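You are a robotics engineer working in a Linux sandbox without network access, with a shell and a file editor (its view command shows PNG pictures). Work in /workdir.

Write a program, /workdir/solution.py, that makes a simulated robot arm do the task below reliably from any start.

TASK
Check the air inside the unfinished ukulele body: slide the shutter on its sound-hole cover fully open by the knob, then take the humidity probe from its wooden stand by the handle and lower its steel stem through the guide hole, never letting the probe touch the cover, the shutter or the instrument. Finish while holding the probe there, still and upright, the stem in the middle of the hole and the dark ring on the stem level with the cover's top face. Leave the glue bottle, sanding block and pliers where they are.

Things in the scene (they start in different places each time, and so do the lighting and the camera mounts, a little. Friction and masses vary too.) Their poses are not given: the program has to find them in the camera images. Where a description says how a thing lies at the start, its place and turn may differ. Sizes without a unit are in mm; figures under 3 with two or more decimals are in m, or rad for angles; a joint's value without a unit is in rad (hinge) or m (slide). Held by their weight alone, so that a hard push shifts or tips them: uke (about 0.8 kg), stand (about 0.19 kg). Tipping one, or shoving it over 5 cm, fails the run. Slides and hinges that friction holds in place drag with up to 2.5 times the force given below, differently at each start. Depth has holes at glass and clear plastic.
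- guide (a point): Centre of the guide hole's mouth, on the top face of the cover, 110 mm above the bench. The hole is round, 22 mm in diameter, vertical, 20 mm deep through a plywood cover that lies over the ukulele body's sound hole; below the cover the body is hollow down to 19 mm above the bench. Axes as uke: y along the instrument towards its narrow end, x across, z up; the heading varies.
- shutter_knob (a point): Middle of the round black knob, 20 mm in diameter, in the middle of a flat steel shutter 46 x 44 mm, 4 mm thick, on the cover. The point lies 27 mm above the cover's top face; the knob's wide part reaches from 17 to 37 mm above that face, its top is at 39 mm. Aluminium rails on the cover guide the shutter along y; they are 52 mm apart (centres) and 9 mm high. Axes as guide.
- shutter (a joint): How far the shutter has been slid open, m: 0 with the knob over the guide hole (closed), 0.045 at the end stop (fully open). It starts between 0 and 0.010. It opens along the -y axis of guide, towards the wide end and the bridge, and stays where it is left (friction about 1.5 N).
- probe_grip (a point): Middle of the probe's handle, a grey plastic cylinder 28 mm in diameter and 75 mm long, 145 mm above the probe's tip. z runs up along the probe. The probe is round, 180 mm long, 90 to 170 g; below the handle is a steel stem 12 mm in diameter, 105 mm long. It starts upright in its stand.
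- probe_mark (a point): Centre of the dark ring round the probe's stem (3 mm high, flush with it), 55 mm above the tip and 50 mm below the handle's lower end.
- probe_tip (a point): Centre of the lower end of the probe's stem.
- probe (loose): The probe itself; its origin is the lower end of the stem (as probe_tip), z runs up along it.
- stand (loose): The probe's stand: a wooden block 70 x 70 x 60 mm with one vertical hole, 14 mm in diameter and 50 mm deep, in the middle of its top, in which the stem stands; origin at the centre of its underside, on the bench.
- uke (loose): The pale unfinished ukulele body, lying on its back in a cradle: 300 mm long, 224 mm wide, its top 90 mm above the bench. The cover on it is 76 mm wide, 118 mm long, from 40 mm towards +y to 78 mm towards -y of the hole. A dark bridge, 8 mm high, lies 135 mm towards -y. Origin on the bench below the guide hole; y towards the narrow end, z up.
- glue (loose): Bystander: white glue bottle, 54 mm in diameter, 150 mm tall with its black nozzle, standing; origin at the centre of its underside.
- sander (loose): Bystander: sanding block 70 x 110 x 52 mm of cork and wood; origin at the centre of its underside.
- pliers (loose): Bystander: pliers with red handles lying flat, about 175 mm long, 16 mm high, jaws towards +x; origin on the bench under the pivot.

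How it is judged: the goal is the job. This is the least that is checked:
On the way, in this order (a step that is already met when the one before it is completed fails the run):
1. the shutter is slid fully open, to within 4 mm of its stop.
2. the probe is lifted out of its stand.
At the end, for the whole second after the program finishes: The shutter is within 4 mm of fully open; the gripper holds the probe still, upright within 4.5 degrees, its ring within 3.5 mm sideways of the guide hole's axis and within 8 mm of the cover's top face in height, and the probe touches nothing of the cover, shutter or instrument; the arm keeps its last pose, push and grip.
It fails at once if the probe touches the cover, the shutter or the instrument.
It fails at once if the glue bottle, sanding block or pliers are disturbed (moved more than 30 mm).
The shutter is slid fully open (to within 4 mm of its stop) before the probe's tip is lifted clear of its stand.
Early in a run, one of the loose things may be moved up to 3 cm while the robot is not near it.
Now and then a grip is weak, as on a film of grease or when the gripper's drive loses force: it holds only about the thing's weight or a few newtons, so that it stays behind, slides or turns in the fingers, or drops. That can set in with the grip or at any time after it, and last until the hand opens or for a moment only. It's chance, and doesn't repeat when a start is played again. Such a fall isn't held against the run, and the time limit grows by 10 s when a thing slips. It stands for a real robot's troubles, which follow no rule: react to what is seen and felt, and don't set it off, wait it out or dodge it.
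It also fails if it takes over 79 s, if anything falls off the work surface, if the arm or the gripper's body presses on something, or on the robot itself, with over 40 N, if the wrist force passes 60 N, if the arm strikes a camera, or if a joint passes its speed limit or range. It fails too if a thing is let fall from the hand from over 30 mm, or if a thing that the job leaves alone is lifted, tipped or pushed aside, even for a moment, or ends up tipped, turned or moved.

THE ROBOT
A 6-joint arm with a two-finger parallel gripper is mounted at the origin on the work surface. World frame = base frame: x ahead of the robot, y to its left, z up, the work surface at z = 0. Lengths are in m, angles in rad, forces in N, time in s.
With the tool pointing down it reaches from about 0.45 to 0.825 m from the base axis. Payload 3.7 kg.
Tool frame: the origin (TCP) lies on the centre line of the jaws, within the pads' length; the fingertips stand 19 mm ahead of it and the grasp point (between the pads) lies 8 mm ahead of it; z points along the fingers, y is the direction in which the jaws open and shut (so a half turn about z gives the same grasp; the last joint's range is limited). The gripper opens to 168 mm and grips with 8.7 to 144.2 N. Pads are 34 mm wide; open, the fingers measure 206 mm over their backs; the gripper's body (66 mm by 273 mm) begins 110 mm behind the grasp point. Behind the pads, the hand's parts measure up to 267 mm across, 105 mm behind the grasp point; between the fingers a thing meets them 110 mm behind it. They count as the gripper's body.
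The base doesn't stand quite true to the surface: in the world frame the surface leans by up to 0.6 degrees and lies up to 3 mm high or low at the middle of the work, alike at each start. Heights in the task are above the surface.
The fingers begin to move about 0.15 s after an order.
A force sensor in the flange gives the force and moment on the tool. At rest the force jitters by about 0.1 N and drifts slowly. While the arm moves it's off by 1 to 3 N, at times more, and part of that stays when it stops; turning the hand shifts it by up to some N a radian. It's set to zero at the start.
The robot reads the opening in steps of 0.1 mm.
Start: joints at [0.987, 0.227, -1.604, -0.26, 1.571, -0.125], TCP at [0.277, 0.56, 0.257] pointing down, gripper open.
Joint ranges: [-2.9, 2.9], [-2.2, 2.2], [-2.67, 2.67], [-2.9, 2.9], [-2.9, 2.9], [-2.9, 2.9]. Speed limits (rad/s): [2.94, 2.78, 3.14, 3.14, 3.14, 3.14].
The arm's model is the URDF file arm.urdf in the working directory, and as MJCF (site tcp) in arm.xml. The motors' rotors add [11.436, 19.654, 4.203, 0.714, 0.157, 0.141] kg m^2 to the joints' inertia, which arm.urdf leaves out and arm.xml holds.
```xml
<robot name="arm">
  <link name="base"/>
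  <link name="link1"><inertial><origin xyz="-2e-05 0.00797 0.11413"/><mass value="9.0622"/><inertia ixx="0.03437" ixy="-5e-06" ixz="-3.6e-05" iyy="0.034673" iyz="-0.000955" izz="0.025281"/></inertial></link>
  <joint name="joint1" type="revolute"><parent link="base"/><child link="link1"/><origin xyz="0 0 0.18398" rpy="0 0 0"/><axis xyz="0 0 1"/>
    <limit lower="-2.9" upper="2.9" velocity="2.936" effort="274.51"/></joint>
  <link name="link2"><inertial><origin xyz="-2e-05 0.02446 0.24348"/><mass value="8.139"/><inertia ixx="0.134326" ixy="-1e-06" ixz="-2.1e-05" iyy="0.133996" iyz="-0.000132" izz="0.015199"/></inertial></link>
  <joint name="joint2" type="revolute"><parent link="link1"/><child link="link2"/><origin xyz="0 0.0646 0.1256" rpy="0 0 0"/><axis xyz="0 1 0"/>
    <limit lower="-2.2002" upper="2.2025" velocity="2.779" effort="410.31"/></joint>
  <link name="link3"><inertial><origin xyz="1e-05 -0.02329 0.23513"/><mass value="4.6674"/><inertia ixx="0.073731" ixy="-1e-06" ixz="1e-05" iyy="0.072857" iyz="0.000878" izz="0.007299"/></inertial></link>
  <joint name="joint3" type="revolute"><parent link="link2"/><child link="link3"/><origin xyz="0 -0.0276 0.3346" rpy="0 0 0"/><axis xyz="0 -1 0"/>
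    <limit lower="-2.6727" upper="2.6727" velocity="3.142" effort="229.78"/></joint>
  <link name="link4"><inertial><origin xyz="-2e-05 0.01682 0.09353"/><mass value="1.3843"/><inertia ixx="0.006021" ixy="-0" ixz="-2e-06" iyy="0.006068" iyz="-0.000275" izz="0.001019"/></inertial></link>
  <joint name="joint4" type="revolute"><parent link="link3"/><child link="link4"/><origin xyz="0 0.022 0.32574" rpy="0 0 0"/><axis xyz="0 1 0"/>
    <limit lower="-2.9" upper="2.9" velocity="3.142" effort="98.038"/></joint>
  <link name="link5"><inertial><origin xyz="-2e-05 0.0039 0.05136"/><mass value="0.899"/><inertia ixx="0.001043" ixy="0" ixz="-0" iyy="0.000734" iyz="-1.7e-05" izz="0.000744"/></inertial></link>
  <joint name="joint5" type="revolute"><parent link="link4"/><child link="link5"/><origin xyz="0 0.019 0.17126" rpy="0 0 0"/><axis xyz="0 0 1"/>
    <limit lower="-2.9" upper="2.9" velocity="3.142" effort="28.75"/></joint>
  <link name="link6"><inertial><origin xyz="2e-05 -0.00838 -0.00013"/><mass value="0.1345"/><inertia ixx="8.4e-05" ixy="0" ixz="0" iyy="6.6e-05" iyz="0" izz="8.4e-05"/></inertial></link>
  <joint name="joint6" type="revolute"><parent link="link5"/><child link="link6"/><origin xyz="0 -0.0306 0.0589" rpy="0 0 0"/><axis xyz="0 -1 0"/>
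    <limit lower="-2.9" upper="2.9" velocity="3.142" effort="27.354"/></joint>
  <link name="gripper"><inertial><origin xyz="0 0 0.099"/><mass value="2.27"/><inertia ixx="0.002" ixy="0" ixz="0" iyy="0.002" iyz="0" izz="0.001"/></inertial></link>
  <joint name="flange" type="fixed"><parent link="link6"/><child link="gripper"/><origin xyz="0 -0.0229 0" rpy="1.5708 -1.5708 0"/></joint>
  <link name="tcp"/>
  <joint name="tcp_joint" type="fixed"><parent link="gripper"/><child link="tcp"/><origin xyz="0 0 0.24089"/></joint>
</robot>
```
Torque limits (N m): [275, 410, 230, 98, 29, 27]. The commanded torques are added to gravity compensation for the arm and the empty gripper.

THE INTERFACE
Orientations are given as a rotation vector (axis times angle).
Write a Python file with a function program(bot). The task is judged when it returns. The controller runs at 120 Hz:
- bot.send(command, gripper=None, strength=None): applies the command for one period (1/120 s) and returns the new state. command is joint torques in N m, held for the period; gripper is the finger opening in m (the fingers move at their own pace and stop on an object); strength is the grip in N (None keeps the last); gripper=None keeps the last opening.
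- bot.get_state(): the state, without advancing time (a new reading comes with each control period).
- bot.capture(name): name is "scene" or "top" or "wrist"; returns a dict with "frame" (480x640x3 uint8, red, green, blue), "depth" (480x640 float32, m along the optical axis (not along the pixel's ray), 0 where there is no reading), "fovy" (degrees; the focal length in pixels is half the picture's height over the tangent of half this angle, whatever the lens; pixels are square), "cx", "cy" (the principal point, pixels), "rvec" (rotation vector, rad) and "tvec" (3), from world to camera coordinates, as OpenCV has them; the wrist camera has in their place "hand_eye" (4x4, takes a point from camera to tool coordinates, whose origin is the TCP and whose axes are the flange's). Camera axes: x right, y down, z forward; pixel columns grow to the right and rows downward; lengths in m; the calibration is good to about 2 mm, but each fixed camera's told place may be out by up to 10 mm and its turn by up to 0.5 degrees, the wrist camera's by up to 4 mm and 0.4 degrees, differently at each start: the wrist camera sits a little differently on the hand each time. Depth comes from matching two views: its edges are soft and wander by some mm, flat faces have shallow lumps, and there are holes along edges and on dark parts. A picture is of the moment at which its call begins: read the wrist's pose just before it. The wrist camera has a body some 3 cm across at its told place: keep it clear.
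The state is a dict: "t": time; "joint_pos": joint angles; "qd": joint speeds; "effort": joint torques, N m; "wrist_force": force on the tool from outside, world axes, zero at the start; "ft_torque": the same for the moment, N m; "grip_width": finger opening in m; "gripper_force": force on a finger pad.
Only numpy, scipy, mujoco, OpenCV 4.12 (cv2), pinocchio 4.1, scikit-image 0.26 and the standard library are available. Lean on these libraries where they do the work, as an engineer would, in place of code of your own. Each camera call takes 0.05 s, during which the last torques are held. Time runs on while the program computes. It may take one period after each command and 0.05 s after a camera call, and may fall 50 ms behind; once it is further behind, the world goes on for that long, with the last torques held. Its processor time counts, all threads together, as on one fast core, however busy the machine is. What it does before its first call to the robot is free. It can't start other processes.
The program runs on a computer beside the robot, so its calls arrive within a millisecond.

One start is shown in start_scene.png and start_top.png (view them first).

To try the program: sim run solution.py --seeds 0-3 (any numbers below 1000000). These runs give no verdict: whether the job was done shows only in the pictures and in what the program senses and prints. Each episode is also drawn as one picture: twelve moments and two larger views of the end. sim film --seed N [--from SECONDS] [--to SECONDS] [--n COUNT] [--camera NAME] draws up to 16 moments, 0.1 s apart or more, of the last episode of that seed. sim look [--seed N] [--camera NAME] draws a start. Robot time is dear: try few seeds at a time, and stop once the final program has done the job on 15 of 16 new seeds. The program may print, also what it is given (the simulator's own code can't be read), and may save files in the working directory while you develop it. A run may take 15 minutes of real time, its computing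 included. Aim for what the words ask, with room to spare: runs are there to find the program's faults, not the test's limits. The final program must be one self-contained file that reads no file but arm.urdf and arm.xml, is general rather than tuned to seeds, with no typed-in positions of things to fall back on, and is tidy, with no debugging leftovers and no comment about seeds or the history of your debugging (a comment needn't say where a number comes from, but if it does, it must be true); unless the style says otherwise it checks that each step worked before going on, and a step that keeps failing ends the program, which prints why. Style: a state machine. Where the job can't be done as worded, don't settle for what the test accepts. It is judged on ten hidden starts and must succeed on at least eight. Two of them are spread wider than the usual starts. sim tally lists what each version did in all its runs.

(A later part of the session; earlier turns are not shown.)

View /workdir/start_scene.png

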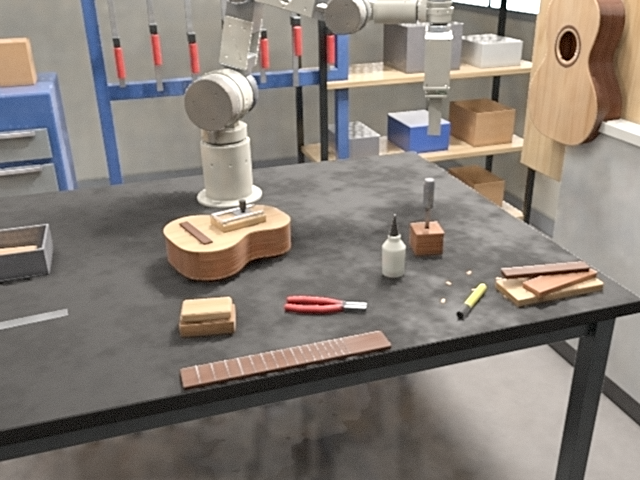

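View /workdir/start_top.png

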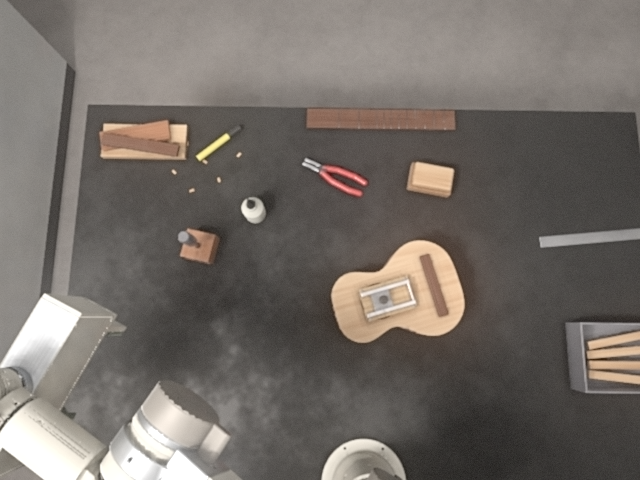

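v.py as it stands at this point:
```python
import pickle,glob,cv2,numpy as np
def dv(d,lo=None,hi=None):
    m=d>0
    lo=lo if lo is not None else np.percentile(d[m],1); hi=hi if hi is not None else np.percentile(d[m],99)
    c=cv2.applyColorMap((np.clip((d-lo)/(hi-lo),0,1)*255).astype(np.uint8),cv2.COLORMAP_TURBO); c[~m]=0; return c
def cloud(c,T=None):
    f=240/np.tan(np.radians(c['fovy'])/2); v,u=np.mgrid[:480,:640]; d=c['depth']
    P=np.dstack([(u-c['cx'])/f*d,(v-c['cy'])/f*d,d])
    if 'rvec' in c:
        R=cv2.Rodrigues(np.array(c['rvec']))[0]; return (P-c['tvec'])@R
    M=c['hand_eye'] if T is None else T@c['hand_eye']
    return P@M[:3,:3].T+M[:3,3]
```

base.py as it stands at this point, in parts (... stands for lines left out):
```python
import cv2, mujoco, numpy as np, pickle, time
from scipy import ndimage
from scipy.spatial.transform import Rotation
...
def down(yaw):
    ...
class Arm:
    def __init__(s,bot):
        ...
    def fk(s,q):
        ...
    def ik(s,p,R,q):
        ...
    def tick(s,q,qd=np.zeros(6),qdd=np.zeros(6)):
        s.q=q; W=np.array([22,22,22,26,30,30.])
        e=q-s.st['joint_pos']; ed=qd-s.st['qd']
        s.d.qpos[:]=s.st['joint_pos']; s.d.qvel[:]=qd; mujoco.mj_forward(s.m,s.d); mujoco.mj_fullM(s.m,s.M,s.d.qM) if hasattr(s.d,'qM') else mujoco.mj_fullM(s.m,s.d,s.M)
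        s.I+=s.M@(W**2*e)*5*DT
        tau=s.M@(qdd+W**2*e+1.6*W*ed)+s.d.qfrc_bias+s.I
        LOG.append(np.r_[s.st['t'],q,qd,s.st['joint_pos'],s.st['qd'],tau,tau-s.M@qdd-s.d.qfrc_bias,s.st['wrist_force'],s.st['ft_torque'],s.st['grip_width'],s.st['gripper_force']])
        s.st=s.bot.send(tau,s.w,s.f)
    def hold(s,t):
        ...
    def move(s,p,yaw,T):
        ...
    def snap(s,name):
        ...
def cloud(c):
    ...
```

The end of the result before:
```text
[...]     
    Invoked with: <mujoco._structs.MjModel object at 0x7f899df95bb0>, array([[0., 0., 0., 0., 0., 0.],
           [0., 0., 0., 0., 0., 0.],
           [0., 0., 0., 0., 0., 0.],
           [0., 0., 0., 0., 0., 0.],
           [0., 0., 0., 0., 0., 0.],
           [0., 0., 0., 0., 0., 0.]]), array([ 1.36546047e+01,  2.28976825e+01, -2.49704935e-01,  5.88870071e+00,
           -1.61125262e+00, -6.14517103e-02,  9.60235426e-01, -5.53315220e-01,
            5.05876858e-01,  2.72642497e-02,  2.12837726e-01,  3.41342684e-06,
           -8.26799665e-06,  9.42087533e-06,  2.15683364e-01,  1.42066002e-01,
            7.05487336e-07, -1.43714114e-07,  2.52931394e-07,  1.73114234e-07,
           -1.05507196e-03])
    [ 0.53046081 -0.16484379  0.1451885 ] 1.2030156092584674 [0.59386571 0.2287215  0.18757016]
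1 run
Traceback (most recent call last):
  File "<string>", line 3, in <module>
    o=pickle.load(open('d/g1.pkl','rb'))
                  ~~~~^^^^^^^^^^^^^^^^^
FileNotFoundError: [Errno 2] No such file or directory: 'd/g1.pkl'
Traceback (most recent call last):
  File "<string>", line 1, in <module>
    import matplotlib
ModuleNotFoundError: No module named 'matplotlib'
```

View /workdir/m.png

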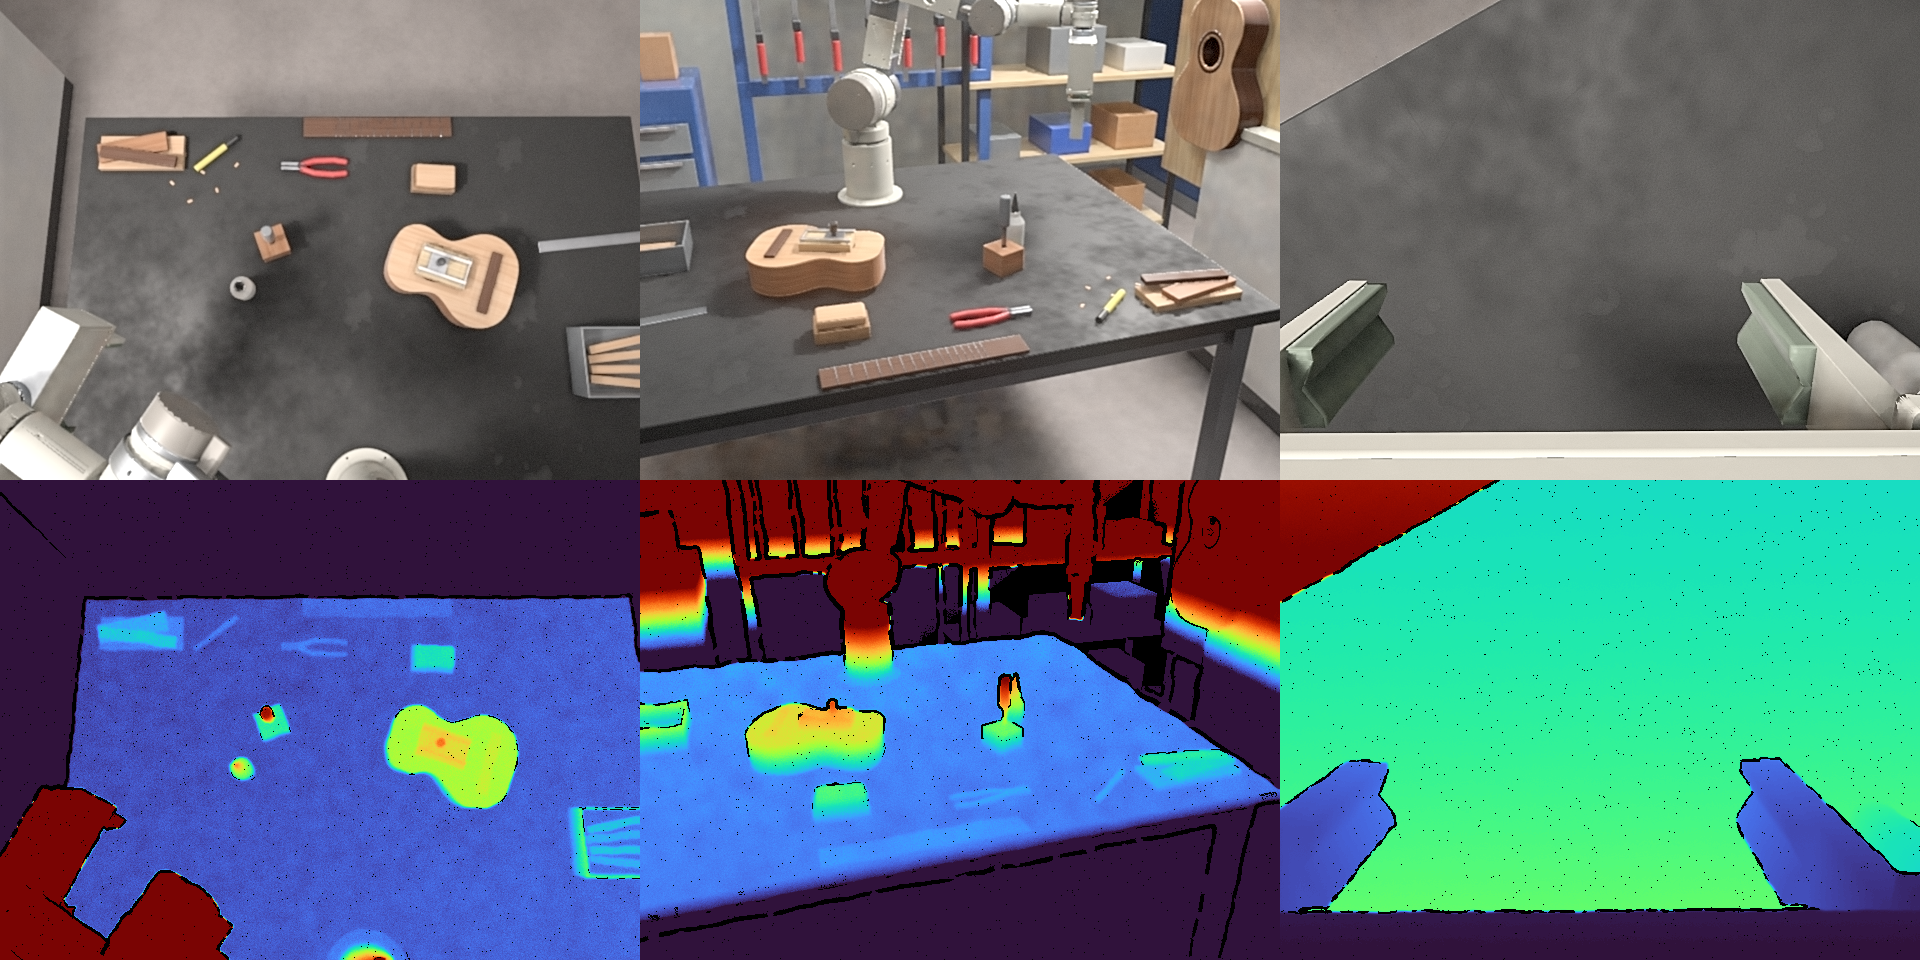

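```bash
cd /workdir; sed -i "s/mujoco.mj_fullM(s.m,s.M,s.d.qM) if hasattr(s.d,'qM') else //" base.py g1.py
sim run g1.py --seeds 0
python -c "
from v import *
o=pickle.load(open('d/g1.pkl','rb'))
r=[o[n]['frame'][...,::-1] for n in ('k0','k1','k2','k3','p0','p1')]
cv2.imwrite('m.png',np.vstack([np.hstack(r[:3]),np.hstack(r[3:])]))
np.set_printoptions(precision=2,suppress=True,linewidth=200)
L=o['log']
for l in L[::20]: print('%.2f'%l[0],l[7:13],(l[1:7]-l[13:19])*1e3,l[31:37],l[37:40],l[43:45])
"
```

View /workdir/m.png

```text
seed 0: ran (16.02 s, 0.07 s of it while the program computed)
  peaks (forces smoothed over 0.04 s; joint_speed as a share of its limit): {'wrist_N': 1.97, 'joint_speed': 0.75}
  printed:
    [ 0.53046081 -0.16484379  0.1451885 ] 1.2030156092584674 [0.59386571 0.2287215  0.18757016]
    {'t': 14.65, 'joint_pos': array([ 0.24478358,  0.26560968, -1.57886524, -0.27370703,  1.57079794,
           -0.05522301]), 'qd': array([-0.00025627, -0.00023886,  0.00015566, -0.00059086, -0.00041928,
           -0.00044639]), 'effort': array([ 1.53824577e+00, -4.50750136e+01,  3.44917331e+01, -7.59564288e+00,
           -3.37316216e-02, -3.58343254e-01]), 'wrist_force': array([ 5.24554862, -3.66527657, -0.14534736]), 'ft_torque': array([-0.14509609, -0.18189718, -0.06429566]), 'gripper_force': 0.0, 'grip_width': 0.00048}
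seed 0 drawn, picture: /workdir/pics/film_3_0.png
1 run
0.10 [-0. -0. -0. -0. -0. -0.] [-0. -0.  0.  0. -0. -0.] [ 0.2  -0.27  0.06 -0.01  0.02 -0.  ] [-0.03 -0.25  0.11] [0.17 0.  ]
0.27 [-0.05 -0.07 -0.09 -0.02 -0.   -0.05] [-0.41 -0.47 -1.3  -1.26 -0.02 -1.82] [-3.54 -5.82 -4.29 -1.33 -0.06 -0.34] [-0.46  0.7  -0.14] [0.17 0.  ]
0.43 [-0.16 -0.25 -0.31 -0.06 -0.   -0.18] [-0.17 -0.17 -0.76 -1.19 -0.03 -0.88] [-3.24 -6.34 -4.06 -1.18 -0.06 -0.3 ] [-1.04  1.57  0.08] [0.17 0.  ]
0.60 [-0.33 -0.46 -0.52 -0.07 -0.   -0.36] [-0.08 -0.08 -0.32 -0.4  -0.03 -0.39] [-4.11 -6.98 -4.58 -1.21 -0.08 -0.34] [-1.49  1.6   0.07] [0.17 0.  ]
0.77 [-0.55 -0.64 -0.67 -0.03  0.   -0.59] [-0.09 -0.08 -0.21 -0.1  -0.04 -0.26] [-4.26 -8.2  -4.96 -1.17 -0.08 -0.37] [-2.68  1.81  1.41] [0.17 0.  ]
0.93 [-0.81 -0.74 -0.68  0.06  0.   -0.86] [-0.11 -0.1   0.18  2.62 -0.03 -0.26] [-5.04 -7.77 -5.06  1.75 -0.1  -0.41] [-1.07  1.48 -1.37] [0.17 0.  ]
1.10 [-1.07 -0.69 -0.54  0.15  0.   -1.14] [-0.11 -0.05  0.28  1.83 -0.02 -0.28] [-5.59 -7.43 -4.67  1.22 -0.11 -0.44] [-0.64  1.3  -0.46] [0.17 0.  ]
1.27 [-1.26 -0.43 -0.29  0.14  0.   -1.33] [-0.09  0.05  0.21  0.52 -0.01 -0.24] [-5.97 -5.99 -4.21  1.24 -0.11 -0.47] [-1.16  1.11 -0.4 ] [0.17 0.  ]
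1.43 [-1.28 -0.03 -0.01  0.02  0.   -1.35] [-0.04  0.08  0.23  0.14  0.   -0.13] [-5.69 -5.48 -3.47  1.16 -0.11 -0.48] [-0.16 -1.01 -0.4 ] [0.17 0.  ]
1.60 [-1.11  0.35  0.25 -0.1   0.   -1.17] [ 0.05  1.    2.04 -2.41  0.01  0.03] [-5.76  7.02  4.9  -1.5  -0.11 -0.46] [-0.55  1.05 -0.28] [0.17 0.  ]
1.77 [-0.84  0.53  0.41 -0.12  0.   -0.89] [ 0.06  0.43  0.8  -0.85  0.02  0.19] [-5.18  6.43  3.91 -1.12 -0.09 -0.42] [-0.6   0.71 -0.89] [0.17 0.  ]
1.93 [-0.56  0.52  0.45 -0.07  0.   -0.61] [ 0.08  0.15  0.24 -0.2   0.02  0.26] [-4.77  7.    4.36 -1.18 -0.09 -0.37] [ 0.67 -0.75  0.54] [0.17 0.  ]
2.10 [-0.34  0.39  0.37 -0.02  0.   -0.37] [ 0.08  0.03  0.05 -0.02  0.02  0.27] [-4.19  6.56  4.37 -1.2  -0.08 -0.34] [-0.57 -1.14  0.39] [0.17 0.  ]
2.27 [-0.16  0.21  0.22  0.    0.   -0.18] [ 0.1  -0.02 -0.05 -0.01  0.02  0.23] [-3.67  5.88  4.29 -1.19 -0.07 -0.32] [-0.82 -0.78  0.53] [0.17 0.  ]
2.43 [-0.05  0.06  0.07  0.    0.   -0.05] [ 0.05 -0.05 -0.1   0.29  0.02  0.17] [-3.38  5.44  3.68 -0.81 -0.06 -0.3 ] [-0.76 -0.4  -0.11] [0.17 0.  ]
2.60 [-0.  0.  0.  0.  0. -0.] [ 0.03 -0.05 -0.06  0.39 -0.    0.11] [-3.31  5.72  3.6  -0.66 -0.06 -0.29] [-0.85  0.63  0.06] [0.17 0.  ]
2.77 [0. 0. 0. 0. 0. 0.] [ 0.04 -0.06 -0.06  0.39 -0.    0.11] [-2.87  4.84  3.29 -0.4  -0.05 -0.28] [-0.63  0.78 -0.25] [0.17 0.  ]
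2.93 [0. 0. 0. 0. 0. 0.] [ 0.05 -0.06 -0.06  0.39  0.    0.11] [-2.48  3.69  3.12 -0.23 -0.04 -0.26] [-0.67  0.34 -0.26] [0.17 0.  ]
3.10 [0. 0. 0. 0. 0. 0.] [ 0.05 -0.06 -0.06  0.39 -0.    0.11] [-2.21  4.26  2.73  0.03 -0.04 -0.25] [-0.74  0.64 -0.16] [0.17 0.  ]
3.32 [-0.    0.03 -0.09 -0.12  0.   -0.  ] [ 0.05 -0.   -2.1  -2.18 -0.    0.12] [-2.2   5.29 -4.97 -1.4  -0.05 -0.23] [-0.74 -0.23  1.06] [0.17 0.  ]
3.48 [-0.    0.1  -0.22 -0.32  0.   -0.  ] [ 0.04 -0.   -1.1  -1.13 -0.    0.11] [-1.99  4.83 -3.7  -1.34 -0.04 -0.22] [-0.93  0.74  1.04] [0.17 0.  ]
3.65 [-0.    0.16 -0.27 -0.43  0.   -0.  ] [ 0.05  0.01 -0.28 -0.42 -0.    0.12] [-1.7   6.16 -3.81 -1.43 -0.04 -0.21] [-1.38  0.43 -0.05] [0.17 0.  ]
3.82 [-0.    0.15 -0.2  -0.35  0.   -0.  ] [ 0.04  0.   -0.05 -0.12 -0.    0.11] [-1.31  5.79 -4.11 -1.38 -0.03 -0.2 ] [ 0.22  0.2  -0.4 ] [0.17 0.  ]
3.98 [-0.    0.07 -0.08 -0.14  0.   -0.  ] [ 0.04  0.02  0.04  0.1  -0.    0.11] [-1.17  5.24 -3.74 -1.26 -0.04 -0.19] [-1.06  0.29 -0.27] [0.17 0.  ]
4.15 [-0.  0. -0. -0.  0. -0.] [ 0.04  0.    0.1   0.19 -0.    0.11] [-1.12  5.03 -3.54 -1.17 -0.03 -0.18] [-1.15  0.7   0.31] [0.17 0.  ]
4.32 [0. 0. 0. 0. 0. 0.] [ 0.04 -0.03  0.11  0.19  0.    0.11] [-1.    4.94 -3.22 -1.12 -0.03 -0.17] [-0.74  0.63  0.13] [0.17 0.  ]
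4.48 [0. 0. 0. 0. 0. 0.] [ 0.04 -0.04  0.11  0.19  0.    0.11] [-0.65  4.58 -3.04 -1.05 -0.02 -0.15] [-0.86  0.43  0.16] [0.17 0.  ]
4.65 [0. 0. 0. 0. 0. 0.] [ 0.04 -0.04  0.1   0.19 -0.    0.11] [-0.43  4.65 -2.91 -0.94 -0.03 -0.15] [-0.57  0.62  0.18] [0.17 0.  ]
4.87 [ 0.    0.    0.   -0.   -0.    0.12] [ 0.04 -0.04  0.11  0.19 -0.    2.94] [ 0.09  3.95 -2.64 -0.87 -0.01  0.39] [-0.89  0.01  0.36] [0.17 0.  ]
5.03 [ 0.    0.    0.   -0.   -0.    0.46] [ 0.04 -0.04  0.11  0.19 -0.    1.45] [ 0.71  3.89 -2.52 -0.79 -0.    0.36] [-0.22 -0.05  0.21] [0.17 0.  ]
5.20 [ 0.    0.    0.   -0.   -0.    0.92] [ 0.04 -0.04  0.11  0.19 -0.    0.75] [ 0.21  3.52 -2.29 -0.71 -0.01  0.43] [ 0.3  -0.56 -0.52] [0.17 0.  ]
5.37 [ 0.   0.   0.  -0.  -0.   1.4] [ 0.05 -0.03  0.11  0.19 -0.    0.57] [ 1.04  2.92 -2.12 -0.67  0.    0.5 ] [ 1.93 -0.55  0.67] [0.17 0.  ]
5.53 [ 0.    0.    0.   -0.   -0.    1.82] [ 0.04 -0.03  0.12  0.19 -0.    0.47] [ 1.04  2.82 -2.13 -0.54 -0.    0.56] [ 3.8  -2.02  0.35] [0.17 0.  ]
5.70 [ 0.    0.    0.    0.   -0.    2.15] [ 0.04 -0.02  0.12  0.19 -0.01  0.37] [ 1.04  2.62 -1.61 -0.52  0.    0.6 ] [ 5.22 -3.86  0.61] [0.17 0.  ]
5.87 [ 0.    0.    0.    0.   -0.    2.33] [ 0.04 -0.01  0.13  0.19 -0.    0.25] [ 1.36  2.41 -1.28 -0.42  0.01  0.63] [ 6.48 -7.41  0.68] [0.17 0.  ]
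6.03 [-0.    0.    0.    0.    0.    2.34] [ 0.04 -0.    0.14  0.19 -0.    0.08] [ 1.72  2.9  -1.07 -0.35  0.    0.61] [ 6.5  -9.62  0.52] [0.17 0.  ]
6.20 [-0.    0.    0.    0.    0.    2.19] [ 0.04  0.    0.14  0.19 -0.   -0.08] [ 1.88  2.17 -0.78 -0.29  0.01  0.59] [  4.77 -12.3    0.7 ] [0.17 0.  ]
6.37 [-0.   0.   0.   0.   0.   1.9] [ 0.04  0.01  0.15  0.19 -0.   -0.25] [ 1.85  2.79 -0.55 -0.17  0.01  0.54] [  2.46 -14.61   0.1 ] [0.17 0.  ]
6.53 [-0.    0.    0.   -0.    0.    1.49] [ 0.04  0.01  0.16  0.19 -0.   -0.37] [ 2.18  2.51 -0.11 -0.15  0.01  0.48] [  0.05 -15.95   0.51] [0.17 0.  ]
6.70 [-0.    0.    0.   -0.    0.    1.01] [ 0.04  0.02  0.16  0.19 -0.   -0.45] [ 2.46  2.91  0.19 -0.09  0.03  0.41] [  0.21 -15.43   0.66] [0.17 0.  ]
6.87 [-0.    0.    0.   -0.    0.    0.55] [ 0.04  0.02  0.16  0.19  0.   -0.47] [ 2.51  2.79  0.61 -0.04  0.01  0.35] [ -1.98 -15.15   0.64] [0.17 0.  ]
7.03 [-0.    0.    0.   -0.    0.    0.17] [ 0.04  0.02  0.16  0.19 -0.   -0.41] [2.77 3.42 0.86 0.05 0.02 0.31] [ -1.97 -16.27  -0.03] [0.17 0.  ]
7.20 [-0.  0.  0. -0.  0.  0.] [ 0.04  0.02  0.16  0.2  -0.   -0.22] [2.85 2.89 1.19 0.1  0.02 0.29] [ -2.38 -15.09   0.15] [0.17 0.  ]
7.37 [0. 0. 0. 0. 0. 0.] [ 0.02  0.02  0.16  0.19  0.   -0.21] [3.07 3.72 1.22 0.25 0.02 0.26] [ -2.55 -15.05   0.16] [0.17 0.  ]
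7.53 [0. 0. 0. 0. 0. 0.] [ 0.    0.02  0.16  0.2  -0.   -0.21] [2.84 3.8  1.72 0.28 0.02 0.24] [ -2.44 -15.28   0.27] [0.17 0.  ]
7.70 [0. 0. 0. 0. 0. 0.] [-0.    0.03  0.16  0.19 -0.   -0.21] [2.87 3.76 2.17 0.39 0.03 0.21] [ -2.48 -15.48   0.48] [0.17 0.  ]
7.92 [ 0.   -0.   -0.   -0.   -0.   -0.23] [ 0.    0.02  0.16  0.2  -0.   -3.63] [ 3.11  4.23  2.42  0.42  0.03 -0.42] [ -2.33 -14.47   0.42] [0.17 0.  ]
8.08 [ 0.    0.   -0.   -0.   -0.   -0.84] [-0.01  0.02  0.16  0.19  0.   -1.77] [ 2.56  4.7   2.52  0.54  0.01 -0.41] [ -1.29 -15.13   0.29] [0.15 0.  ]
8.25 [ 0.    0.   -0.   -0.   -0.   -1.47] [-0.01  0.02  0.16  0.19 -0.   -0.91] [ 2.97  4.49  2.96  0.6   0.02 -0.5 ] [  0.06 -16.06   0.52] [0.12 0.  ]
8.42 [ 0.    0.   -0.   -0.   -0.   -1.88] [-0.01  0.02  0.16  0.19 -0.   -0.55] [ 2.9   5.    3.16  0.68  0.01 -0.55] [  1.72 -14.89   0.62] [0.1 0. ]
8.58 [ 0.    0.   -0.   -0.   -0.   -1.94] [-0.01  0.03  0.16  0.19 -0.   -0.23] [ 3.    5.27  3.63  0.71  0.03 -0.54] [  4.2  -12.89  -0.65] [0.07 0.  ]
8.75 [ 0.    0.   -0.   -0.   -0.   -1.63] [-0.01  0.02  0.14  0.19 -0.    0.04] [ 2.5   5.22  3.68  0.81  0.02 -0.5 ] [  6.21 -10.86   0.13] [0.06 0.  ]
8.92 [ 0.    0.   -0.   -0.   -0.   -1.04] [-0.01  0.02 -0.02  0.19 -0.    0.37] [ 2.87  5.01  3.32  0.94  0.02 -0.42] [ 5.59 -9.67  0.79] [0.06 0.  ]
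9.08 [-0.    0.   -0.   -0.    0.   -0.39] [-0.01 -0.02 -0.03  0.18 -0.01  0.56] [ 2.76  4.83  3.2   1.04  0.02 -0.34] [ 5.41 -8.89  0.5 ] [0.06 0.  ]
9.25 [-0.    0.   -0.   -0.    0.   -0.01] [-0.01 -0.02 -0.03  0.19 -0.    0.47] [ 2.86  4.71  3.32  1.14  0.03 -0.3 ] [ 6.1  -8.33  0.64] [0.06 0.  ]
9.42 [0. 0. 0. 0. 0. 0.] [-0.01 -0.02 -0.03  0.19 -0.01  0.43] [ 2.88  4.37  3.11  1.24  0.02 -0.24] [ 6.28 -8.37  0.29] [0.06 0.  ]
9.58 [0. 0. 0. 0. 0. 0.] [-0.01 -0.02 -0.03  0.01 -0.    0.44] [ 2.27  4.02  3.11  1.12  0.   -0.2 ] [ 6.13 -8.51  0.53] [0.06 0.  ]
9.75 [0. 0. 0. 0. 0. 0.] [-0.01 -0.02 -0.03 -0.08 -0.01  0.44] [ 2.56  4.09  3.13  1.06  0.01 -0.15] [ 5.83 -8.79  0.55] [0.06 0.  ]
9.97 [ 0.   -0.11  0.13  0.24  0.    0.  ] [-0.01 -0.78  0.12  0.39 -0.01  0.44] [ 2.61 -7.46  3.97  1.3   0.01 -0.1 ] [ 5.17 -8.52 -3.14] [0.06 0.  ]
10.13 [ 0.   -0.23  0.35  0.59  0.    0.  ] [-0.01 -0.28  0.12  0.4  -0.    0.44] [ 2.6  -4.45  4.07  1.5   0.01 -0.06] [ 7.01 -8.28 -2.46] [0.06 0.  ]
10.30 [ 0.   -0.15  0.33  0.47  0.    0.  ] [-0.01 -0.07  0.07  0.21 -0.    0.44] [ 2.4  -5.72  4.02  1.48  0.01 -0.  ] [ 6.45 -8.8   1.69] [0.06 0.  ]
10.47 [ 0.   -0.02  0.05  0.07  0.    0.  ] [-0.01 -0.04 -0.04 -0.19 -0.    0.44] [ 2.6  -5.82  3.95  1.17  0.01  0.04] [ 6.83 -7.77  1.02] [0.06 0.  ]
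10.63 [ 0.02 -0.   -0.01 -0.    0.    0.  ] [ 0.07  0.02 -0.2  -0.28  0.01  0.46] [ 3.89 -4.97  2.22  1.2   0.04  0.1 ] [ 6.37 -9.19 -0.18] [0.06 0.  ]
10.80 [ 0.13 -0.03 -0.03 -0.01  0.    0.01] [ 0.06 -0.06 -2.15 -1.15  0.02  0.97] [ 3.26 -5.17 -4.83  0.75  0.02  0.27] [  5.62 -10.46   0.14] [0.06 0.  ]
10.97 [ 0.3  -0.04 -0.06 -0.01 -0.    0.02] [ 0.05  0.   -1.24 -2.83  0.02  0.8 ] [ 4.   -5.78 -3.38 -1.47  0.05  0.28] [ 6.21 -9.45 -0.33] [0.06 0.  ]
11.13 [ 0.47 -0.02 -0.04 -0.02 -0.    0.03] [ 0.04  0.04 -0.39 -1.54  0.02  0.24] [ 4.09 -4.39 -3.57 -1.1   0.05  0.28] [ 5.71 -9.88  0.23] [0.06 0.  ]
11.30 [ 0.61  0.07  0.04 -0.03 -0.    0.05] [ 0.08  0.83  1.24 -0.02  0.01  0.09] [ 4.1   7.23  4.67 -1.14  0.05  0.29] [ 5.37 -8.92  0.68] [0.06 0.  ]
11.47 [ 0.67  0.19  0.17 -0.02 -0.    0.05] [0.06 0.48 1.75 0.4  0.   0.04] [ 4.73  5.19  3.96 -1.19  0.06  0.29] [ 5.53 -7.12 -1.85] [0.06 0.  ]
11.63 [ 0.64  0.3   0.3  -0.01 -0.    0.03] [ 0.02  0.12  0.5   0.14 -0.01  0.01] [ 4.18  6.49  3.9  -1.15  0.05  0.29] [ 5.72 -6.43  1.83] [0.06 0.  ]
11.80 [ 0.54  0.35  0.37  0.02  0.   -0.  ] [-0.01  0.02  0.31  1.52 -0.02 -0.06] [4.4  6.56 4.08 0.81 0.05 0.25] [ 5.61 -4.12  0.39] [0.06 0.  ]
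11.97 [ 0.39  0.32  0.36  0.04  0.   -0.03] [-0.04 -0.02  0.38  2.25 -0.03 -2.77] [ 3.62  7.11  4.14  1.23  0.02 -0.36] [ 5.57 -3.4  -0.68] [0.06 0.  ]
12.13 [ 0.24  0.22  0.26  0.04  0.   -0.03] [-0.05 -0.02  0.08  0.61 -0.03 -1.83] [ 3.38  5.43  4.15  1.13  0.02 -0.28] [ 5.27 -2.82 -0.73] [0.06 0.  ]
12.30 [ 0.1   0.1   0.12  0.02  0.   -0.01] [-0.06 -0.04 -0.08  0.12 -0.03 -0.53] [ 3.22  5.47  3.7   1.19  0.02 -0.28] [ 4.91 -2.26 -0.52] [0.06 0.  ]
12.47 [ 0.01  0.01  0.01  0.    0.   -0.  ] [-0.04 -0.04 -0.13 -0.   -0.02 -0.15] [ 3.03  5.72  3.48  1.19  0.01 -0.28] [ 5.1  -2.74 -0.1 ] [0.06 0.  ]
12.63 [0. 0. 0. 0. 0. 0.] [-0.03 -0.03 -0.1  -0.04 -0.   -0.05] [ 2.87  4.9   3.36  1.14  0.01 -0.29] [ 5.18 -3.52  0.32] [0.06 0.  ]
12.80 [0. 0. 0. 0. 0. 0.] [-0.03 -0.04 -0.1  -0.04 -0.01 -0.03] [ 3.27  4.73  3.11  1.17  0.01 -0.29] [ 5.34 -3.43  0.11] [0.06 0.  ]
12.97 [0. 0. 0. 0. 0. 0.] [-0.03 -0.04 -0.1  -0.04 -0.   -0.02] [ 2.76  4.55  2.86  1.15  0.01 -0.29] [ 5.3  -3.87  0.1 ] [0.06 0.  ]
13.18 [0. 0. 0. 0. 0. 0.] [-0.03 -0.04 -0.11 -0.04 -0.01 -0.03] [ 2.95  4.14  2.72  1.15  0.   -0.29] [ 5.3  -3.47 -0.2 ] [0.06 0.  ]
13.35 [0. 0. 0. 0. 0. 0.] [-0.03 -0.04 -0.1  -0.03 -0.   -0.03] [ 2.37  3.52  2.53  1.14 -0.01 -0.3 ] [ 5.42 -3.64  0.07] [0.05 0.  ]
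13.52 [0. 0. 0. 0. 0. 0.] [-0.03 -0.04 -0.11 -0.04 -0.   -0.02] [ 2.17  3.6   2.31  1.12 -0.01 -0.3 ] [ 5.48 -3.45  0.15] [0.03 0.  ]
13.68 [0. 0. 0. 0. 0. 0.] [-0.03 -0.04 -0.1  -0.04 -0.   -0.03] [ 2.47  3.88  2.08  1.15 -0.   -0.3 ] [ 5.58 -3.34 -0.05] [0. 0.]
13.85 [0. 0. 0. 0. 0. 0.] [-0.03 -0.04 -0.1  -0.04 -0.   -0.03] [ 2.11  3.01  1.94  1.1  -0.01 -0.31] [ 5.41 -3.61 -0.15] [0. 0.]
14.02 [0. 0. 0. 0. 0. 0.] [-0.03 -0.04 -0.1  -0.04 -0.   -0.03] [ 2.24  2.56  1.68  1.11 -0.01 -0.31] [ 5.39 -3.65  0.2 ] [0. 0.]
14.18 [0. 0. 0. 0. 0. 0.] [-0.03 -0.04 -0.11 -0.04 -0.   -0.02] [ 1.6   2.07  1.62  1.08 -0.02 -0.31] [ 5.51 -3.68  0.02] [0. 0.]
14.35 [0. 0. 0. 0. 0. 0.] [-0.03 -0.04 -0.1  -0.04 -0.01 -0.03] [ 1.79  2.07  1.33  1.09 -0.02 -0.32] [ 5.31 -3.8   0.13] [0. 0.]
14.52 [0. 0. 0. 0. 0. 0.] [-0.03 -0.04 -0.1  -0.04 -0.   -0.03] [ 1.3   1.96  1.04  1.1  -0.03 -0.32] [ 5.02 -3.52 -0.18] [0. 0.]
```

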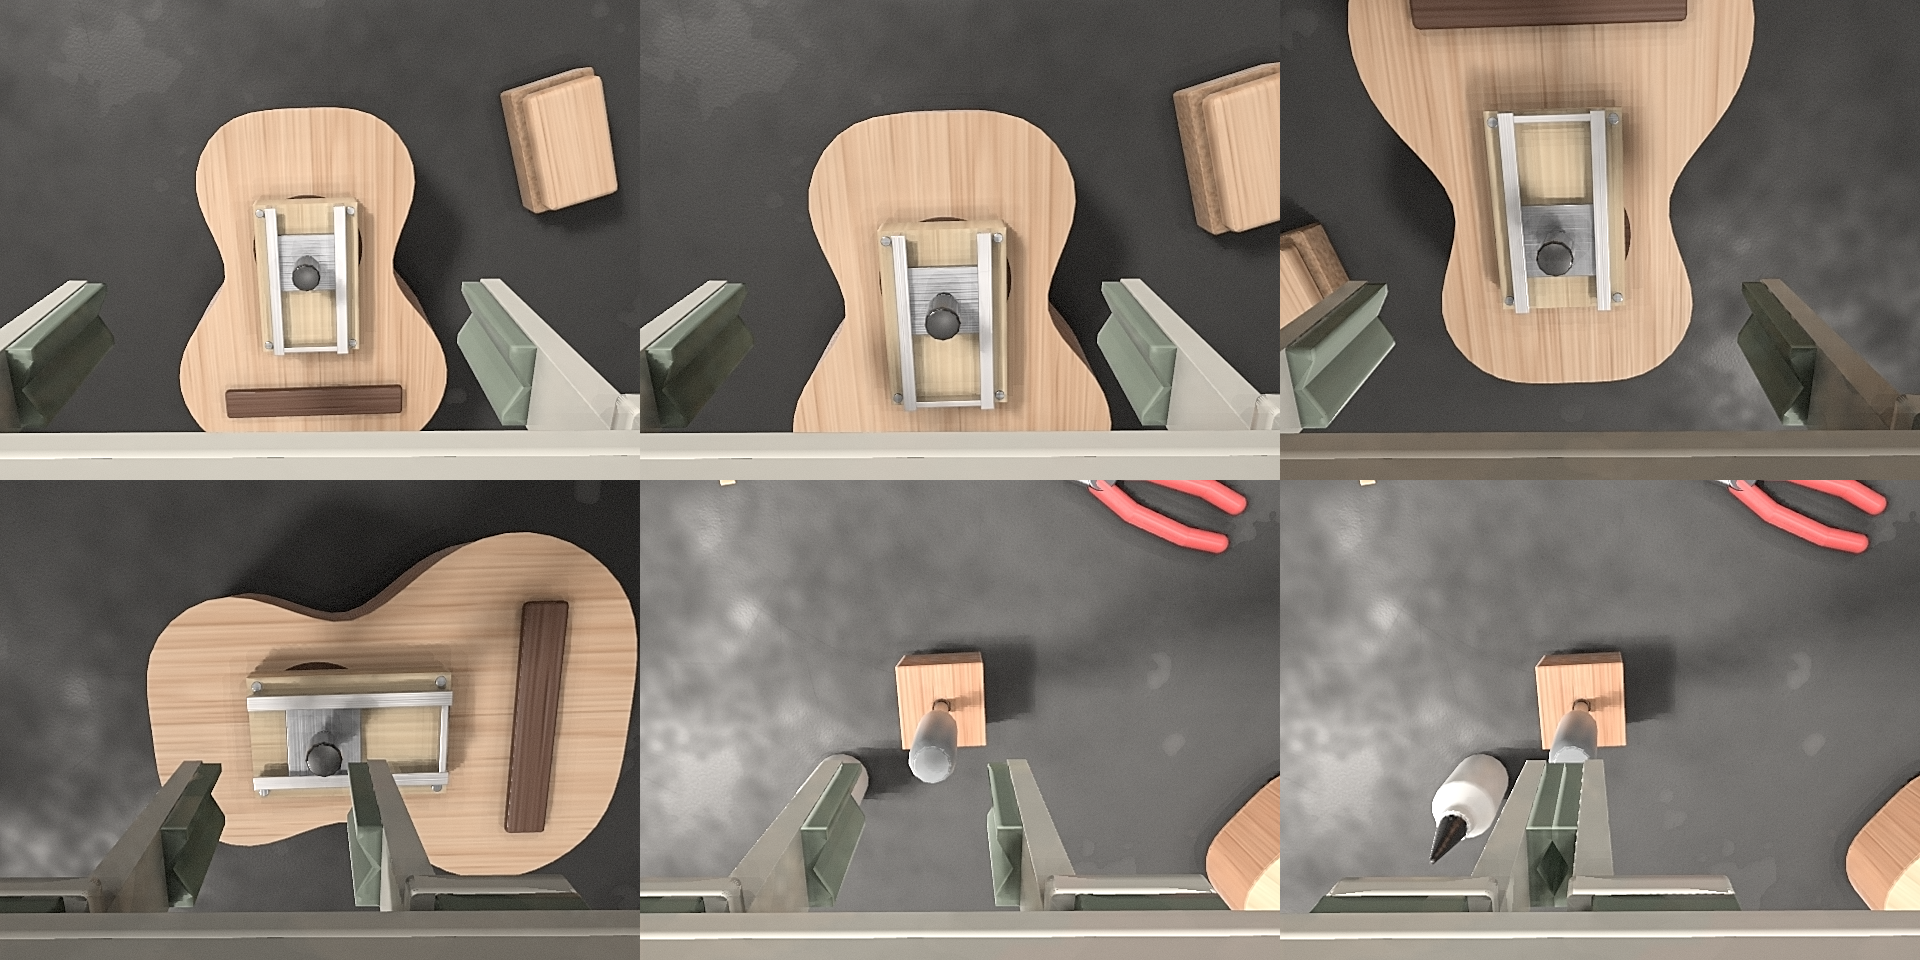

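```bash
cd /workdir; cat > t1.py <<'E'
from base import *
from v import dv
o=pickle.load(open('d/g1.pkl','rb'))
np.set_printoptions(precision=4,suppress=True)
rows=[[],[],[]]
for n in ('k0','k1','k2','p0'):
    c=o[n];P=cloud(c);ok=c['depth']>0
    for lo,hi in((-.015,.015),(.082,.097)):
        m=ok&(P[...,2]>lo)&(P[...,2]<hi);Q=P[m]
        for i in range(4):
            A=np.c_[Q[:,:2]-[.53,-.16],np.ones(len(Q))];w=np.linalg.lstsq(A,Q[:,2],rcond=None)[0];r=Q[:,2]-A@w;Q=Q[abs(r)<2.5*r.std()]
        print(n,w,r.std(),len(Q))
    sl=np.s_[90:420,180:420]
    z=np.where(ok,P[...,2],0)
    rows[0].append(c['frame'][sl][...,::-1]);rows[1].append(dv(z,.085,.155 if n!='p0' else .2)[sl]);
    rows[2].append(cv2.cvtColor(cv2.cvtColor(c['frame'],cv2.COLOR_RGB2HSV)[...,1]*2,cv2.COLOR_GRAY2BGR)[sl])
    if n!='p0':
        m=ok&(P[...,2]>.14)&(P[...,2]<.16)&(np.hypot(P[...,0]-.53,P[...,1]+.165)<.03);print('knob',P[m].mean(0),np.percentile(P[m][:,2],90))
cv2.imwrite('m.png',cv2.resize(np.vstack([np.hstack(r) for r in rows]),None,fx=1.8,fy=1.8))
E
python t1.py
```

View /workdir/m.png

```text
k0 [-0.0087 -0.0063  0.0015] 0.0008360295382656016 158675
k0 [-0.0083 -0.0065  0.0915] 0.0007405946844177745 43647
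knob [ 0.5312 -0.1845  0.148 ] 0.1500301821335727
k1 [-0.0086 -0.0063  0.0015] 0.0007617690932357637 146744
k1 [-0.0088 -0.0064  0.0916] 0.0006659574403275477 51623
knob [ 0.5318 -0.1841  0.1478] 0.14994940082960806
k2 [ 0.0051 -0.0075  0.0015] 0.0007473615652642473 127255
k2 [ 0.005  -0.0075  0.0916] 0.0006920782367857636 70310
knob [ 0.5288 -0.1843  0.1481] 0.1503035229128149
p0 [-0.0054 -0.0011 -0.0005] 0.0008271832775809851 214340
p0 [-0.0318  0.0005  0.0888] 0.0013127959773115813 1284
```

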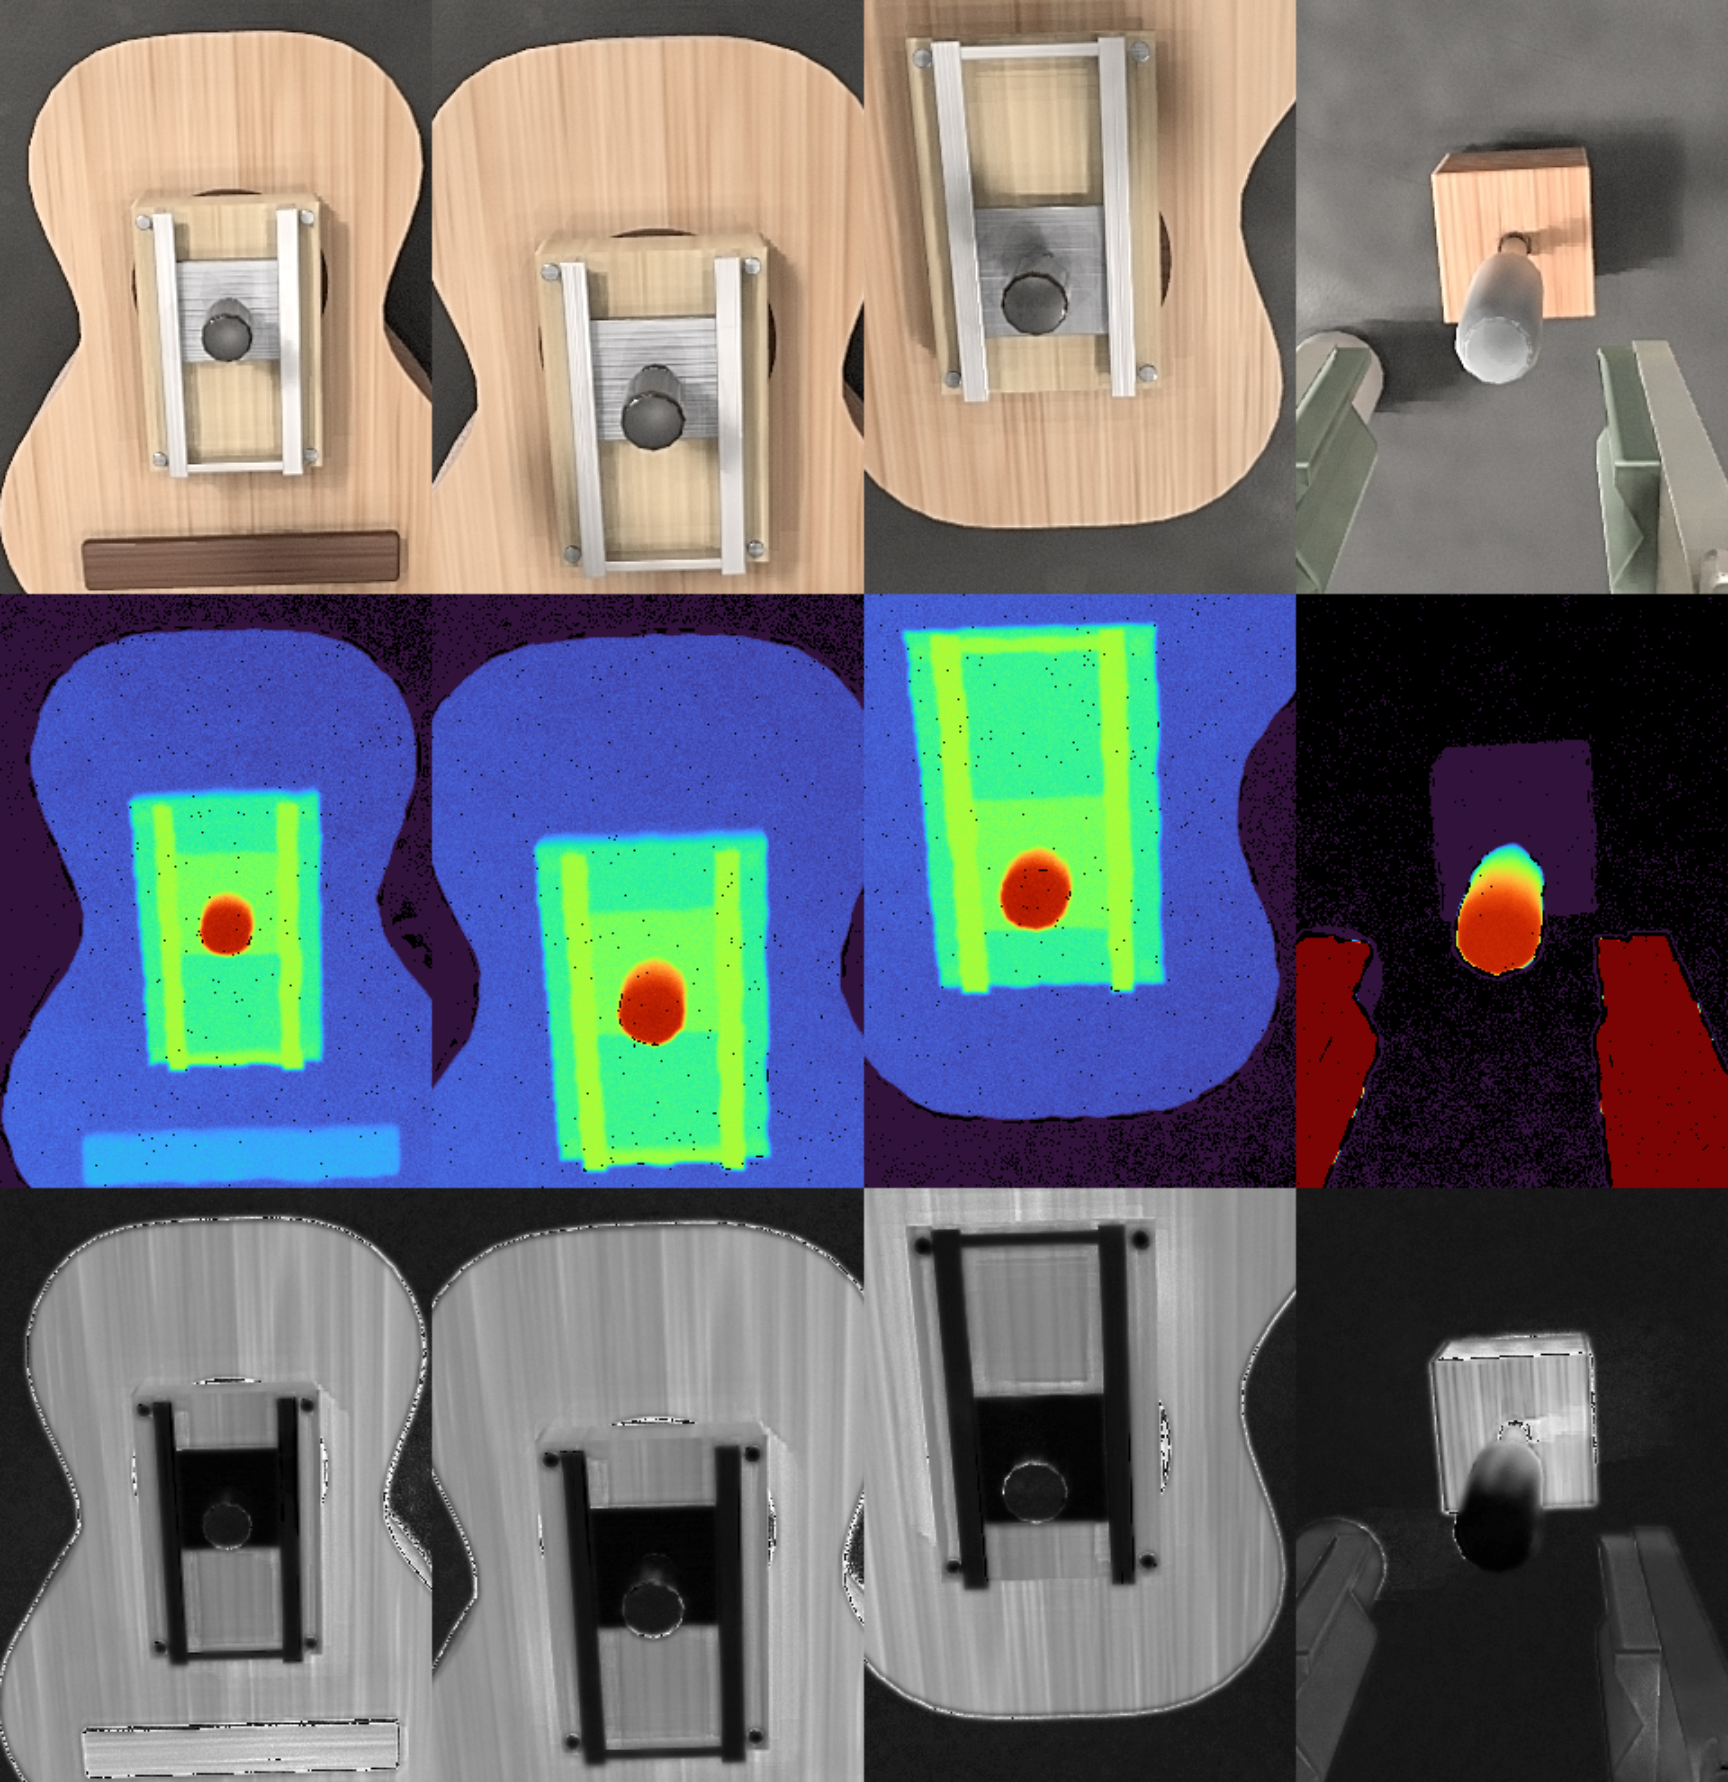

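```bash
cd /workdir; cat > t2.py <<'E'
from base import *
from v import dv
o=pickle.load(open('d/g1.pkl','rb'))
def ortho(c,img,org,h,z):
    f=240/np.tan(np.radians(c['fovy'])/2)
    y,x=np.mgrid[60:-100:-.25,-50:50:.25]/1000
    ey=np.array([np.cos(h),np.sin(h),0]);ex=np.array([np.sin(h),-np.cos(h),0])
    W=np.r_[org,z]+x[...,None]*ex+y[...,None]*ey
    M=c['T']@c['hand_eye'];C=(W-M[:3,3])@M[:3,:3]
    return cv2.remap(img,(C[...,0]/C[...,2]*f+c['cx']).astype('f'),(C[...,1]/C[...,2]*f+c['cy']).astype('f'),cv2.INTER_LINEAR)
r=[];r2=[]
for n in('k0','k1','k2'):
    c=o[n];P=cloud(c)
    a=ortho(c,c['frame'][...,::-1].copy(),[.5305,-.1845],1.23,.1205); b=ortho(c,dv(P[...,2],.09,.13),[.5305,-.1845],1.23,.1205)
    for im in(a,b):
        im[::40,::4]=(0,0,255);im[::4,::40]=(0,0,255)
    r.append(a);r2.append(b)
cv2.imwrite('m.png',np.vstack([np.hstack(r),np.hstack(r2)]))
E
python t2.py
```

View /workdir/m.png

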